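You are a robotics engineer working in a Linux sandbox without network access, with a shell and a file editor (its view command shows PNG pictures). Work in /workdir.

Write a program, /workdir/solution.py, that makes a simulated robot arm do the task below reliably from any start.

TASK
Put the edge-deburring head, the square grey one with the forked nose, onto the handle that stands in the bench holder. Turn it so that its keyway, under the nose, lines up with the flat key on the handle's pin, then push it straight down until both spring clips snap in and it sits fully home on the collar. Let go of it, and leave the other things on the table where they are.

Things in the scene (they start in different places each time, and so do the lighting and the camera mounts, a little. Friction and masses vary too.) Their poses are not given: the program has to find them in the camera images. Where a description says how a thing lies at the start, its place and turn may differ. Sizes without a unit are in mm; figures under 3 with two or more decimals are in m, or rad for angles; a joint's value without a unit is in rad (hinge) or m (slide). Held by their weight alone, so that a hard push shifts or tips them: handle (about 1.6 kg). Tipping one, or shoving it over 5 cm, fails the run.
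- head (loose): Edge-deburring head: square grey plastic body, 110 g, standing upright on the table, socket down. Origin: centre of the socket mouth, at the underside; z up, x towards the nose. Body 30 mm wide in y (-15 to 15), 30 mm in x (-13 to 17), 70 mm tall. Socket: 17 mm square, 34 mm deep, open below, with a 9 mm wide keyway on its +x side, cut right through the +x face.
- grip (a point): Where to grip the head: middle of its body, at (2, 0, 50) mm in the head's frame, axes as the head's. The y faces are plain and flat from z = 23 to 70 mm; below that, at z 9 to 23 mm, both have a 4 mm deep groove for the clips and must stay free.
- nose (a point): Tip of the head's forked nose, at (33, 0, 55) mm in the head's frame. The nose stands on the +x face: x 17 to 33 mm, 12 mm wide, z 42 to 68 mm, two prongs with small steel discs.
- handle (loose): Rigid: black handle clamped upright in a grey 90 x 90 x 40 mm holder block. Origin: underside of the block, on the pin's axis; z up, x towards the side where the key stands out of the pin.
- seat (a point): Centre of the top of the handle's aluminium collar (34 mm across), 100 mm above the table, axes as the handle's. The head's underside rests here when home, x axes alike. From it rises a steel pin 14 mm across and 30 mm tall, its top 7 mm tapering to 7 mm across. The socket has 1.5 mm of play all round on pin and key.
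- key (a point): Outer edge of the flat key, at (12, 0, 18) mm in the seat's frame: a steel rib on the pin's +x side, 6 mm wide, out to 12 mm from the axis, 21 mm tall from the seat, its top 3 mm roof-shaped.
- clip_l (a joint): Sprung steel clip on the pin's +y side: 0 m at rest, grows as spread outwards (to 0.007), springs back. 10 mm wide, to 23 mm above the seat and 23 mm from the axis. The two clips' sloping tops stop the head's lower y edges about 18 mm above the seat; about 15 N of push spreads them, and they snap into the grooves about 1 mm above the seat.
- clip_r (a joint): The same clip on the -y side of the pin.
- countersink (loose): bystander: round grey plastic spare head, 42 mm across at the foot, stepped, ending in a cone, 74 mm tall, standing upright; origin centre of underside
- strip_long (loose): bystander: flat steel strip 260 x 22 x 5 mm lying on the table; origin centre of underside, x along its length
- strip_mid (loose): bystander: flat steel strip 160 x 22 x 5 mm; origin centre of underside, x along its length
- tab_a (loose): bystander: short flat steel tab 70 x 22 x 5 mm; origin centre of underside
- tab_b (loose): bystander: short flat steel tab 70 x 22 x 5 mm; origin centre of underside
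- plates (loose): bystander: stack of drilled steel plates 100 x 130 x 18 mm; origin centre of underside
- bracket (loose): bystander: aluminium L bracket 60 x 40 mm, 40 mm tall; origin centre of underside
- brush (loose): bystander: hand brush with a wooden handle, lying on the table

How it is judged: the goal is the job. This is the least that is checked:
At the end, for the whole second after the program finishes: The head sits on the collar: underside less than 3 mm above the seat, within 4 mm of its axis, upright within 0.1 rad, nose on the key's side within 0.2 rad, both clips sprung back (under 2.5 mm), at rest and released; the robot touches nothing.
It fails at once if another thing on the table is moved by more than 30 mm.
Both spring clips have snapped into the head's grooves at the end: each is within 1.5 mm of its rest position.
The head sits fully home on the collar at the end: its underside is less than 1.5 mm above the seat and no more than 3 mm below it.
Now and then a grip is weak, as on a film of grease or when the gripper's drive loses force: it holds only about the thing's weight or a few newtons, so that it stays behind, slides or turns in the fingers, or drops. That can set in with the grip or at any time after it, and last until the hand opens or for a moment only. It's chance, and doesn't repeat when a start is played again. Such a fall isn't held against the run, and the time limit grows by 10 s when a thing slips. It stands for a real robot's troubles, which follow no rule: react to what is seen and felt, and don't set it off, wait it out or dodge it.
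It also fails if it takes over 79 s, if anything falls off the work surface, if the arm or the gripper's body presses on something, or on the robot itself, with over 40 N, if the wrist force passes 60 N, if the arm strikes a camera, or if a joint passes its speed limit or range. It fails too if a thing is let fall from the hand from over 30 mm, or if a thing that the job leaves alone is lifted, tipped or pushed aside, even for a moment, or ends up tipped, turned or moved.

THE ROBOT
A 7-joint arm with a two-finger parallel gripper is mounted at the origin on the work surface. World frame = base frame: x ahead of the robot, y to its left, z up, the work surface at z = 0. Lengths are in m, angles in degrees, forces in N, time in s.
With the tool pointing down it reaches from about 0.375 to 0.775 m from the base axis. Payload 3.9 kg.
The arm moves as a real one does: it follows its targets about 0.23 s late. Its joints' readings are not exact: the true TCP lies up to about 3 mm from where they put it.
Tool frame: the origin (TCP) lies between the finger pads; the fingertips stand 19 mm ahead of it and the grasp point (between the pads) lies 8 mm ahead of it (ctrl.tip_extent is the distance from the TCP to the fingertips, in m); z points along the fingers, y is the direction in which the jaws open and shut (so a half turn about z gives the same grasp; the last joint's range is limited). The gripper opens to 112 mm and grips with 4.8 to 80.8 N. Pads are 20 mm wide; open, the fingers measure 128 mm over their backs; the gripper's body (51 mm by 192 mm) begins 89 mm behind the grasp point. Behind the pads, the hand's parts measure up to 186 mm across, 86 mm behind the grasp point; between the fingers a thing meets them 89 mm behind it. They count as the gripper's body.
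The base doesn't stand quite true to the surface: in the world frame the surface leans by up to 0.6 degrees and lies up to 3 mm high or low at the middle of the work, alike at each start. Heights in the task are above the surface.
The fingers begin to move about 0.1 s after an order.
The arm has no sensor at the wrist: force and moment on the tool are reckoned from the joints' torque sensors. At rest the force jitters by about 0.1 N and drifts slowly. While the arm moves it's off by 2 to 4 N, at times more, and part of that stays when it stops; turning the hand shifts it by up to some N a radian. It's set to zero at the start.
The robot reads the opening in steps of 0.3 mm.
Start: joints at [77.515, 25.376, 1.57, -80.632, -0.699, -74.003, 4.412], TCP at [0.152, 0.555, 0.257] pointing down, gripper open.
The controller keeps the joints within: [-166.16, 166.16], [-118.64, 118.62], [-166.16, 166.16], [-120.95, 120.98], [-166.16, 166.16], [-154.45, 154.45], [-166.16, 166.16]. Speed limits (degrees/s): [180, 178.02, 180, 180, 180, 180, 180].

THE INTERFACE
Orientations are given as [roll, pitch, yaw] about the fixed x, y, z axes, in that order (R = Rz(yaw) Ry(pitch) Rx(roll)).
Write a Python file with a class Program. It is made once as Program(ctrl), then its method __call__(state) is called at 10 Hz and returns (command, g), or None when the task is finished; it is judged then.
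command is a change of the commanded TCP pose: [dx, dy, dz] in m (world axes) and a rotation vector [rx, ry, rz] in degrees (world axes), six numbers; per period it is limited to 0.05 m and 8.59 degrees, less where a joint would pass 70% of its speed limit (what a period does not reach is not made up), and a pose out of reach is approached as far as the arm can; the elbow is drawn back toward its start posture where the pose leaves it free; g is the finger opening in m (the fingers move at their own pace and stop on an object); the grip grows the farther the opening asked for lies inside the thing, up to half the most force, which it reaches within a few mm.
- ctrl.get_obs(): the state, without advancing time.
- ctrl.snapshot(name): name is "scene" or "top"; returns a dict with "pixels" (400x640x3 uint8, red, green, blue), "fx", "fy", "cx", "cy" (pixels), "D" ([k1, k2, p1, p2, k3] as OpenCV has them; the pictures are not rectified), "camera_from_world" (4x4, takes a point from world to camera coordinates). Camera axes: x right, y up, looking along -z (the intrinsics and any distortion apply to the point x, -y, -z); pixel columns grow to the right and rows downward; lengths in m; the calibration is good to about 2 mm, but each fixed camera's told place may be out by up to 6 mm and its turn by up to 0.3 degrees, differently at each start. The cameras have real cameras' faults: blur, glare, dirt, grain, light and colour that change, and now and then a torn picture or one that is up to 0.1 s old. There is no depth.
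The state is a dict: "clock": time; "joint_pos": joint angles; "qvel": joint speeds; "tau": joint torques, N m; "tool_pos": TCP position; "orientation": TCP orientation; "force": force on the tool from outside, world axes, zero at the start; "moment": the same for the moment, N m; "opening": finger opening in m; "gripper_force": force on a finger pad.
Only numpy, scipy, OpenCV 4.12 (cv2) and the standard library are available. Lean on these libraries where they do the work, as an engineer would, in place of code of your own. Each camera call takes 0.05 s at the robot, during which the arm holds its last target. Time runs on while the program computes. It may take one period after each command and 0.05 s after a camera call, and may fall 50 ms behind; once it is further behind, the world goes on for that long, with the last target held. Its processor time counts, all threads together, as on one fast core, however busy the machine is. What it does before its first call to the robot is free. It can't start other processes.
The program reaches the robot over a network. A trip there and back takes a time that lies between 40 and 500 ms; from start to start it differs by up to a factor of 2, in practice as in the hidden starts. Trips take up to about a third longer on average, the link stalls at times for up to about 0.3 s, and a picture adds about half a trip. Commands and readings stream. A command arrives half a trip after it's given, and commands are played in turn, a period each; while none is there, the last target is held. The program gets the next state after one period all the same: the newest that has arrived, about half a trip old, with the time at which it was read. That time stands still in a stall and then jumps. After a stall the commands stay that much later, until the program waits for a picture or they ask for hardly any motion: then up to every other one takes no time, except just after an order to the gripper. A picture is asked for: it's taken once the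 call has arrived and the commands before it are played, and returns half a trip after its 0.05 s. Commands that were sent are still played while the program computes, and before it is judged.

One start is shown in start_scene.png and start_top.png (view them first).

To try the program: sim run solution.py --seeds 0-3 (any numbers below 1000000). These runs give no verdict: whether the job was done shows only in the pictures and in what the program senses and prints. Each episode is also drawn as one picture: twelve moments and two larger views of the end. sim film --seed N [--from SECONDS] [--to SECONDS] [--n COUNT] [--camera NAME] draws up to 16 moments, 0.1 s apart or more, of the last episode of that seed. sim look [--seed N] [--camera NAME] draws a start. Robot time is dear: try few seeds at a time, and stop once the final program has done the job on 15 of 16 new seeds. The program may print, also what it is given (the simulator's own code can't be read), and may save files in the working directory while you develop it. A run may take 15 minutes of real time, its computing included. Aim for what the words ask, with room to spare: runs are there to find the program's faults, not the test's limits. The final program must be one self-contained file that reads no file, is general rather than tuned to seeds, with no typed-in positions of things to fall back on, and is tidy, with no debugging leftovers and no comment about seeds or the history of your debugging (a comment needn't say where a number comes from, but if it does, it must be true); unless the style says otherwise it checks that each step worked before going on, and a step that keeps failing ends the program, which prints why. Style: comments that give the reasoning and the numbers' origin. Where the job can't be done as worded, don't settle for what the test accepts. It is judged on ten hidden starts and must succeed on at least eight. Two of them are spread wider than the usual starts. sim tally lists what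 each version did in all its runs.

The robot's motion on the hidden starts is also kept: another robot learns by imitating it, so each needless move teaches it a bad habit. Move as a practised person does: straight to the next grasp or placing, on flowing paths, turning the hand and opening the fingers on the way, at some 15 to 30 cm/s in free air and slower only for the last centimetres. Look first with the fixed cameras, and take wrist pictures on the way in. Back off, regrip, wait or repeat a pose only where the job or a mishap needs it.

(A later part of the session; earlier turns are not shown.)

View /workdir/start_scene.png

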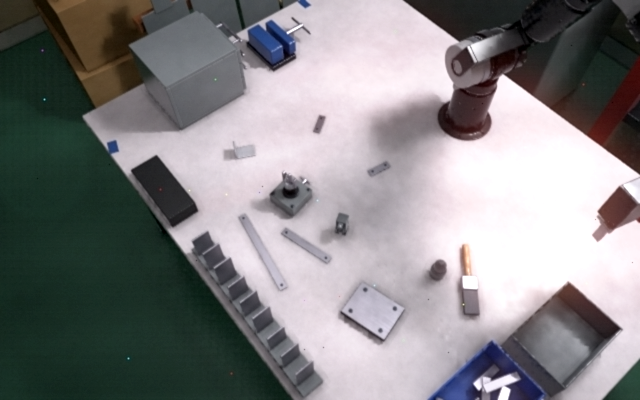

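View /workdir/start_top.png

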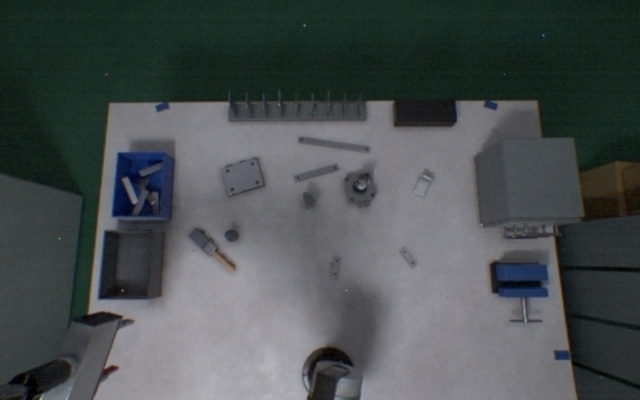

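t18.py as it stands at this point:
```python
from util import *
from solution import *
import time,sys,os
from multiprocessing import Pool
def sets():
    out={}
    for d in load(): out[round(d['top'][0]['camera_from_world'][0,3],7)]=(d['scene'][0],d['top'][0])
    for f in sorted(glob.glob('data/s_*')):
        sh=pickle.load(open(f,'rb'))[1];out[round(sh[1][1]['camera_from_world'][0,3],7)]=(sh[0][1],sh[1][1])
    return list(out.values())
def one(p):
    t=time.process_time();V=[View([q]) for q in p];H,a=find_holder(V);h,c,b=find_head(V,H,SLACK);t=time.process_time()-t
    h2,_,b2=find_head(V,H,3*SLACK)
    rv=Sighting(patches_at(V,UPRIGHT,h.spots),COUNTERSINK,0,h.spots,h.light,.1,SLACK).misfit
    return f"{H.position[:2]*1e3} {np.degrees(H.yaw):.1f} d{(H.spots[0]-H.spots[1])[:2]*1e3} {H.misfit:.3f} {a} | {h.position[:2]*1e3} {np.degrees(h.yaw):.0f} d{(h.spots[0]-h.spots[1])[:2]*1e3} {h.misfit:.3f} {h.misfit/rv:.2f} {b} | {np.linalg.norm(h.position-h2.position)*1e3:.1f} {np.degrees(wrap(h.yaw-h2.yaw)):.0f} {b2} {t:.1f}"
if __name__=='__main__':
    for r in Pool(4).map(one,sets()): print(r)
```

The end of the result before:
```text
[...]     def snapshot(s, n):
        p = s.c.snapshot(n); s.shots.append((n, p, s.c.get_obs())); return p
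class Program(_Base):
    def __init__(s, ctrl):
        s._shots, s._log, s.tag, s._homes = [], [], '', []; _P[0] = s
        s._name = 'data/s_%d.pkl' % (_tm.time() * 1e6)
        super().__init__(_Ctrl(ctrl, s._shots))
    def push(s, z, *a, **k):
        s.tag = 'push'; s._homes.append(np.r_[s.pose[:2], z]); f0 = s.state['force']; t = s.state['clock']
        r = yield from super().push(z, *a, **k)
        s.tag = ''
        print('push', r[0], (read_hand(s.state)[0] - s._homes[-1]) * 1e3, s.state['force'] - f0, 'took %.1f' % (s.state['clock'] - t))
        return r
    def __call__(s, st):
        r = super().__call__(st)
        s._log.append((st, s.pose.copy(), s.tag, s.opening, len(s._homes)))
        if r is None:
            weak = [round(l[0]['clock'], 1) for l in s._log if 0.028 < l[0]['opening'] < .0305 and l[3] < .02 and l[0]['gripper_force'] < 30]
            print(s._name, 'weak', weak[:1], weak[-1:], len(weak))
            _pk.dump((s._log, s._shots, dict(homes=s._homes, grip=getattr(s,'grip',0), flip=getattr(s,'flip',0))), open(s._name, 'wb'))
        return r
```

```bash
cd /workdir && cat -n solution.py | sed -n '746,940p'
```

```text
   746	    # ----- moving
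   747	
   748	    def command(self, pose):
   749	        shift = tcp_position(pose) - tcp_position(self.pose)
   750	        turn = Rotation.from_matrix(hand_axes(pose) @ hand_axes(self.pose).T).as_rotvec(degrees=True)
   751	        self.pose = pose
   752	        return np.r_[shift, turn], self.opening
   753	
   754	    def hold(self, periods):
   755	        for _ in range(periods):
   756	            yield self.command(self.pose)
   757	
   758	    def glide(self, *strokes, holding=False):
   759	        """Plays eased strokes (move, start time, duration); their overlap rounds the corners."""
   760	        origin = self.pose
   761	        end = max(start + duration for _, start, duration in strokes)
   762	        for t in np.arange(1, np.ceil(10 * end - 1e-6) + 1) / 10:
   763	            if holding:
   764	                self.check_grip()
   765	            yield self.command(origin + sum(move * ease((t - start) / duration)
   766	                                            for move, start, duration in strokes))
   767	
   768	    def travel(self, goal, holding=False):
   769	        """Up if the hand is low, across, and down, in one sweep."""
   770	        move = goal - self.pose
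   771	        crossing = CRUISE if np.linalg.norm(move[:2]) > 0.02 else 0
   772	        rise = max(self.pose[2], goal[2], crossing) - self.pose[2]
   773	        # By 0.45 s a head from the table is 70 mm up. The hand then sets off gently, so that the
   774	        # head is higher than the pin within 3 cm of travel.
   775	        start = 0.45 if rise > 0.02 else 0.0
   776	        duration = max(travel_time(move), 1.0)
   777	        strokes = [(move * SIDEWAYS, start, duration), (rise * VERTICAL, 0, 1.0)]
   778	        if move[2] < rise - MM:
   779	            # Past the holder, which is taller than all else, the hand stays high for longer.
   780	            way = np.linspace(self.pose[:2], goal[:2], 30)
   781	            early = 0.4 if np.linalg.norm(way - self.holder.position[:2], axis=1).min() < 0.08 else 1.0
   782	            strokes.append(((move[2] - rise) * VERTICAL, start + max(duration - early, 0.4), 1.2))
   783	        yield from self.glide(*strokes, holding=holding)
   784	
   785	    def close_on(self, width, rise=0.3 * MM):
   786	        """Closes the jaws while the target eases up by `rise` each period.
   787	
   788	        The arm is 0.23 s behind and creeps on for longer. Gripped during that creep, the head
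   789	        was pressed on the table with up to 45 N; the start of the lift puts an end to it.
   790	        """
   791	        self.width = width
   792	        for period in range(30):
   793	            if period == 3:
   794	                self.opening = width - SQUEEZE
   795	            yield self.command(self.pose + (rise if period < 10 else 0) * VERTICAL)
   796	            self.check_grip()
   797	            if self.state["opening"] < width + 3 * MM and self.state["gripper_force"] > 2:
   798	                return
   799	        raise Lost("the jaws didn't close on the head's flats")
   800	
   801	    def check_grip(self):
   802	        if self.state["opening"] < self.width - SQUEEZE / 2:
   803	            raise Lost("the jaws are empty")
   804	
   805	    def release(self):
   806	        """Opens, and draws the fingers back clear of the head."""
   807	        self.opening = self.width + CLEARANCE
   808	        yield from self.hold(2)
   809	        yield from self.glide((np.r_[0.07 * hand_axes(self.pose)[:, 2], 0, 0], 0, 0.8))
   810	        if self.state["opening"] < self.width + 3 * MM:
   811	            yield from self.hold(8)  # the readings are late; a stall can make them later
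   812	            if self.state["opening"] < self.width + 3 * MM:
   813	                raise Failed("the jaws don't open")
   814	
   815	    # ----- looking
   816	
   817	    def snapshot(self, camera):
   818	        shot = self.ctrl.snapshot(camera)
   819	        self.state = self.ctrl.get_obs()
   820	        return shot
   821	
   822	    def survey(self):
   823	        """Finds the holder and the head; more pictures are taken only while either is unsure."""
   824	        shots = {"scene": [], "top": []}
   825	        for slack in (SLACK, 3 * SLACK, 3 * SLACK):  # a poor fit of the holder misaligns the views
   826	            for camera in shots:
   827	                shots[camera].append(self.snapshot(camera))
   828	            self.views = [View(s) for s in shots.values()]
   829	            self.holder, holder_sure = find_holder(self.views)
   830	            head, self.countersink, head_sure = find_head(self.views, self.holder, slack)
   831	            if holder_sure and head_sure:
   832	                break
   833	        if not head_sure or self.holder.misfit > 0.2:
   834	            raise Failed("the head or the holder can't be made out in the pictures")
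   835	        for view, spot in zip(self.views, head.spots):
   836	            view.erase(UPRIGHT.figure(spot, head.yaw), head.light)
   837	        return head
   838	
   839	    def look(self):
   840	        """A scene picture of the hand at rest. Updates the camera's bias.
   841	
   842	        Returns the view, and the hand's position as that camera sees it, and its axes.
   843	        """
   844	        for periods in (5, 2, 2):
   845	            yield from self.hold(periods)
   846	            view = View([self.snapshot("scene")], self.views[0])
   847	            position, R = read_hand(self.state)
   848	            bias, misfit = camera_bias(view, position, R, self.state["opening"])
   849	            # A picture may be 0.1 s old, so the hand must have arrived. Over the whole table the
   850	            # bias varies by a few mm; a larger jump is a bad picture or a bad fit.
   851	            arrived = np.linalg.norm(position - self.pose[:3]) < 3.5 * MM
   852	            steady = self.bias is None or np.linalg.norm(bias - self.bias) < 8 * MM
   853	            if arrived and steady and misfit < 0.2:
   854	                self.bias = bias
   855	                break
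   856	        if self.bias is None:
   857	            raise Failed("the gripper can't be made out in the scene picture")
   858	        return view, position + self.bias, R
   859	
   860	    def search(self):
   861	        """Finds a lost head: on the pin (None), or else with the arm out of the cameras' way."""
   862	        self.opening = HEAD_WIDTH + CLEARANCE
   863	        if np.linalg.norm(self.pose[:2] - self.holder.position[:2]) < 0.03:
   864	            yield from self.glide(((CRUISE + 0.02 - self.pose[2]) * VERTICAL, 0.2, 0.8))
   865	            view, position, R = yield from self.look()
   866	            if height_on_pin(view, self.holder, position, R, self.state["opening"]) is not None:
   867	                return None
   868	        yield from self.travel(self.parked)
   869	        for _ in range(ATTEMPTS):
   870	            yield from self.hold(3)
   871	            views = [View([self.snapshot(camera)], earlier)
   872	                     for camera, earlier in zip(("scene", "top"), self.views)]
   873	            head = find_fallen_head(views, self.holder)
   874	            if head is not None:
   875	                return head
   876	        raise Failed("the head is nowhere to be seen on the table")
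   877	
   878	    # ----- the steps
   879	
   880	    def grasp(self, seen_at, yaw, tilt, width):
   881	        """Grasps at a point as the scene camera has it, looking at the hand on the way in."""
   882	        self.opening = width + CLEARANCE
   883	        goal = np.r_[seen_at, yaw, tilt]
   884	        # 42 mm back, the fingertips are still 15 mm above the head.
   885	        yield from self.travel(goal + np.r_[0.042 * hand_axes(goal)[:, 2], 0, 0])
   886	        yield from self.look()
   887	        move = goal - np.r_[self.bias, 0, 0] - self.pose
   888	        along = np.r_[-0.042 * hand_axes(goal)[:, 2], 0, 0]
   889	        yield from self.glide((move - along, 0, 0.4), (along, 0, 0.7))
   890	        yield from self.close_on(width)
   891	
   892	    def pick(self, head):
   893	        """Of the two grasps, half a turn apart, takes the one with less turning in all."""
   894	        def yaws(flip):
   895	            twists = [twist(thing.yaw + flip, thing.position) for thing in (head, self.holder)]
   896	            first, second = np.add(twists, [bearing(head.position), bearing(self.holder.position)])
   897	            excess = max(0, np.abs(twists).max() - MAX_TWIST)
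   898	            return abs(first - self.pose[3]) + abs(second - first) + 100 * excess, flip, first, second
   899	        _, self.flip, yaw, self.mount_yaw = min(yaws(0), yaws(np.pi))
   900	        yield from self.grasp(head.spots[0] + rot_z(head.yaw) @ GRIP, yaw, 0, HEAD_WIDTH)
   901	        self.grip = np.r_[GRIP[:2], read_hand(self.state)[0][2]]
   902	
   903	    def carry(self):
   904	        hover = self.holder.position - self.bias + (SEAT + HOVER) * UP
   905	        yield from self.travel(np.r_[hover + rot_z(self.holder.yaw) @ self.grip, self.mount_yaw, 0],
   906	                               holding=True)
   907	
   908	    def aim(self):
   909	        """The pose that puts the head home, from a picture of the head held over the pin."""
   910	        for _ in range(ATTEMPTS):
   911	            view, position, R = yield from self.look()
   912	            self.check_grip()
   913	            R = R @ rot_z(self.flip)  # x towards the nose
   914	            shift, pitch = head_in_hand(view, position, R, self.grip)
   915	            lean = pitch + self.pose[4] * np.cos(self.flip)
   916	            if abs(lean) < 0.07:  # the play allows 3 mm over the pin's 30
   917	                break
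   918	            print("Mishap: the head has turned in the fingers")
   919	            yield from self.glide((np.array([0, 0, 0, 0, -lean * np.cos(self.flip)]), 0, 0.8), holding=True)
   920	        spot = holder_spot(view, self.holder)
   921	        moved = np.linalg.norm(spot - self.holder.position) > 2 * MM
   922	        self.holder.position = spot if moved else (spot + self.holder.position) / 2
   923	        socket = R @ (shift - rot_y(pitch) @ self.grip)
   924	        return np.r_[self.holder.position - self.bias + SEAT * UP - socket, self.pose[3:]]
   925	
   926	    def mount(self):
   927	        """Gets the head onto the pin and pushes; returns whether it was felt to bottom out."""
   928	        for _ in range(ATTEMPTS):
   929	            home = yield from self.aim()
   930	            move = home + (TIP + 2 * MM) * VERTICAL - self.pose
   931	            yield from self.glide((move * SIDEWAYS, 0, 0.5), (move * VERTICAL, 0, 0.8), holding=True)
   932	            seated, height = yield from self.push(home[2])
   933	            if height < KEY - 2 * MM:
   934	                return seated
   935	            print(f"Mishap: the head stops {height / MM:.0f} mm above the seat")
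   936	            self.opening = HEAD_WIDTH - SQUEEZE
   937	            yield from self.glide(((HOVER - height) * VERTICAL, 0, 0.8), holding=True)
   938	        raise Failed("the head doesn't go over the pin and its key")
   939	
   940	    def push(self, home_z, snapped=False):
```

```bash
cd /workdir && cat > t19.py <<'E'
from t18 import *
def one(p):
    V=[View([q]) for q in p];H,a=find_holder(V)
    V=[View([q]) for q in p]
    yaw=H.yaw if abs(H.yaw)<1.5 else H.yaw+np.pi
    P=patches_at(V,HOLDER,H.spots)
    out=f"{H.position[:2]*1e3} {np.degrees(H.yaw):.0f} L{H.light} {a} "
    q=np.array([[p_.solve(HOLDER.figure(s,yaw+k*np.pi/2),H.light) for p_,s in zip(P,H.spots)] for k in range(4)])
    out+=f"| sum {q.sum(1)[1:]/q.sum(1)[0]} sc {q[1:,0]/q[0,0]} top {q[1:,1]/q[0,1]}"
    S=[Sighting(P,HOLDER,yaw+k*np.pi/2,H.spots,H.light,.5,.03) for k in range(4)]
    m=np.array([s.misfit for s in S]); out+=f"| refit {m[0]:.3f} {m[1:]/m[0]}"
    return out
if __name__=='__main__':
    for i,r in enumerate(Pool(4).map(one,sets())): print(i,r)
E
export OPENBLAS_NUM_THREADS=1; python t19.py
```

```text
0 [ 483.94 -200.88] 9 L[ 0.32 -0.84] True | sum [1.13 1.13 1.12] sc [1.14 1.15 1.16] top [1.11 1.11 1.09]| refit 0.091 [1.12 1.12 1.11]
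1 [505.69 -67.53] 12 L[-0.24 -0.86] True | sum [1.21 1.14 1.15] sc [1.34 1.22 1.32] top [1.1  1.08 1.03]| refit 0.085 [1.2  1.14 1.15]
2 [ 562.09 -264.08] 31 L[-0.56 -0.84] True | sum [1.22 1.11 1.21] sc [1.28 1.2  1.34] top [1.17 1.04 1.1 ]| refit 0.071 [1.21 1.09 1.2 ]
3 [609.46 -86.44] 12 L[0.78 0.01] True | sum [1.27 1.12 1.28] sc [1.3  1.05 1.32] top [1.24 1.18 1.25]| refit 0.078 [1.29 1.09 1.28]
4 [483.43 -35.23] -136 L[-0.46  0.06] False | sum [1.04 0.99 1.14] sc [1.03 0.92 1.13] top [1.05 1.05 1.14]| refit 0.091 [1.03 0.99 1.13]
5 [634.5 -68.1] 23 L[ 0.82 -0.1 ] True | sum [1.2  1.15 1.2 ] sc [1.18 1.1  1.17] top [1.21 1.19 1.23]| refit 0.112 [1.2  1.15 1.2 ]
6 [525.89 -74.82] 19 L[ 0.21 -0.8 ] True | sum [1.15 1.12 1.13] sc [1.24 1.2  1.25] top [1.07 1.06 1.03]| refit 0.094 [1.15 1.12 1.13]
7 [ 588.97 -225.84] 17 L[-0.8  -0.39] True | sum [1.22 1.05 1.24] sc [1.21 1.06 1.27] top [1.24 1.04 1.2 ]| refit 0.075 [1.21 1.04 1.23]
8 [555.68 -64.41] 38 L[0.58 0.52] True | sum [1.13 1.07 1.16] sc [1.08 1.01 1.11] top [1.18 1.12 1.21]| refit 0.085 [1.11 1.05 1.15]
9 [ 662.97 -141.87] 37 L[ 0.31 -0.81] True | sum [1.14 1.11 1.11] sc [1.25 1.14 1.21] top [1.05 1.08 1.03]| refit 0.081 [1.14 1.11 1.09]
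10 [671.29 -77.5 ] 14 L[ 0.63 -0.54] True | sum [1.21 1.17 1.19] sc [1.2  1.13 1.17] top [1.22 1.22 1.2 ]| refit 0.086 [1.24 1.17 1.18]
11 [ 404.31 -278.74] 10 L[0.48 0.09] True | sum [1.26 1.1  1.29] sc [1.27 1.05 1.31] top [1.24 1.14 1.26]| refit 0.075 [1.26 1.06 1.29]
12 [ 477.88 -178.83] 15 L[-0.21  0.71] True | sum [1.11 1.16 1.11] sc [1.16 1.22 1.12] top [1.07 1.11 1.09]| refit 0.085 [1.1  1.16 1.1 ]
13 [665.29 -69.13] 19 L[ 0.03 -0.73] True | sum [1.2  1.17 1.19] sc [1.37 1.27 1.39] top [1.09 1.1  1.05]| refit 0.082 [1.2  1.18 1.19]
14 [ 483.06 -238.2 ] 41 L[-0.68  0.17] True | sum [1.06 1.1  1.08] sc [1.03 1.08 1.04] top [1.09 1.13 1.13]| refit 0.095 [1.05 1.09 1.07]
15 [ 660.31 -145.46] 11 L[-0.34  0.37] True | sum [1.21 1.13 1.3 ] sc [1.33 1.23 1.42] top [1.1  1.04 1.18]| refit 0.072 [1.2  1.13 1.27]
16 [ 567.9 -106.1] 22 L[0.15 0.57] True | sum [1.13 1.18 1.22] sc [1.08 1.17 1.16] top [1.18 1.2  1.27]| refit 0.086 [1.13 1.18 1.2 ]
17 [ 591.1  -116.17] 23 L[ 0.26 -0.72] True | sum [1.18 1.15 1.17] sc [1.31 1.28 1.36] top [1.08 1.05 1.03]| refit 0.078 [1.16 1.15 1.15]
18 [ 509.54 -196.83] 12 L[ 0.66 -0.16] True | sum [1.36 1.21 1.38] sc [1.31 1.12 1.29] top [1.42 1.32 1.47]| refit 0.072 [1.38 1.2  1.4 ]
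19 [441.89 -80.11] 11 L[0.04 0.48] True | sum [1.16 1.15 1.19] sc [1.22 1.23 1.25] top [1.11 1.09 1.14]| refit 0.082 [1.14 1.15 1.14]
20 [ 533.31 -173.62] 13 L[-0.6  0.2] True | sum [1.19 1.14 1.32] sc [1.17 1.19 1.28] top [1.22 1.09 1.35]| refit 0.075 [1.19 1.13 1.3 ]
21 [ 702.58 -100.1 ] 12 L[-0.55 -0.32] True | sum [1.18 1.08 1.2 ] sc [1.28 1.14 1.32] top [1.1  1.04 1.11]| refit 0.083 [1.19 1.09 1.2 ]
22 [ 639.79 -198.18] 33 L[-0.66 -0.67] True | sum [1.15 1.04 1.17] sc [1.17 1.1  1.21] top [1.14 1.   1.14]| refit 0.078 [1.13 1.04 1.15]
23 [ 437.06 -118.83] 27 L[-0.27 -0.78] True | sum [1.23 1.12 1.17] sc [1.29 1.18 1.27] top [1.18 1.08 1.1 ]| refit 0.073 [1.22 1.12 1.17]
24 [ 413.33 -114.44] 22 L[-0.68  0.34] True | sum [1.09 1.12 1.14] sc [1.18 1.19 1.22] top [1.01 1.05 1.07]| refit 0.087 [1.06 1.12 1.11]
25 [ 581.88 -223.83] 35 L[ 0.65 -0.22] True | sum [1.28 1.25 1.27] sc [1.33 1.21 1.32] top [1.25 1.28 1.22]| refit 0.076 [1.27 1.24 1.25]
26 [617.21 -82.62] 20 L[-0.89  0.03] True | sum [1.14 1.07 1.26] sc [1.14 1.13 1.27] top [1.14 1.   1.25]| refit 0.074 [1.14 1.06 1.26]
27 [ 490.06 -155.85] 28 L[0.45 0.37] True | sum [1.24 1.12 1.28] sc [1.2  1.02 1.28] top [1.28 1.21 1.29]| refit 0.090 [1.26 1.1  1.28]
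28 [ 617.62 -106.5 ] 10 L[-0.64  0.51] True | sum [1.12 1.1  1.19] sc [1.25 1.22 1.31] top [1.01 0.99 1.09]| refit 0.080 [1.11 1.08 1.19]
29 [436.75 -66.78] 19 L[-0.58 -0.78] True | sum [1.17 1.09 1.14] sc [1.18 1.15 1.18] top [1.17 1.05 1.11]| refit 0.080 [1.16 1.07 1.12]
30 [ 632.28 -325.19] 27 L[0.72 0.08] True | sum [1.3  1.15 1.34] sc [1.33 1.08 1.37] top [1.28 1.2  1.32]| refit 0.074 [1.32 1.13 1.34]
31 [ 497.29 -192.35] 31 L[-0.08  0.52] True | sum [1.13 1.16 1.15] sc [1.13 1.14 1.12] top [1.14 1.18 1.18]| refit 0.081 [1.09 1.16 1.1 ]
32 [513.38 -51.06] 20 L[-0.02 -0.72] True | sum [1.23 1.18 1.16] sc [1.37 1.23 1.32] top [1.13 1.14 1.04]| refit 0.077 [1.23 1.18 1.16]
33 [ 470.32 -179.53] 18 L[ 0.42 -0.47] True | sum [1.15 1.12 1.11] sc [1.17 1.13 1.18] top [1.13 1.12 1.06]| refit 0.102 [1.15 1.11 1.11]
34 [ 536.35 -205.83] 33 L[-0.59  0.51] True | sum [1.1  1.18 1.12] sc [1.18 1.27 1.19] top [1.04 1.1  1.05]| refit 0.076 [1.09 1.18 1.11]
35 [ 492.8  -175.24] 23 L[-0.81 -0.  ] True | sum [1.11 1.1  1.23] sc [1.15 1.16 1.28] top [1.07 1.06 1.18]| refit 0.075 [1.08 1.06 1.2 ]
36 [ 455.28 -166.47] 44 L[ 0.64 -0.01] True | sum [1.33 1.25 1.27] sc [1.32 1.12 1.29] top [1.34 1.35 1.26]| refit 0.079 [1.32 1.24 1.27]
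37 [ 522.5  -236.57] 35 L[ 0.12 -0.93] True | sum [1.22 1.15 1.18] sc [1.32 1.19 1.3 ] top [1.14 1.12 1.07]| refit 0.080 [1.23 1.16 1.17]
38 [ 476.33 -263.79] 32 L[-0.71  0.38] True | sum [1.11 1.18 1.14] sc [1.14 1.22 1.15] top [1.08 1.14 1.12]| refit 0.092 [1.09 1.2  1.13]
39 [ 509.54 -109.08] 20 L[-0.42  0.33] True | sum [1.11 1.16 1.19] sc [1.19 1.21 1.32] top [1.06 1.12 1.1 ]| refit 0.092 [1.09 1.16 1.15]
```

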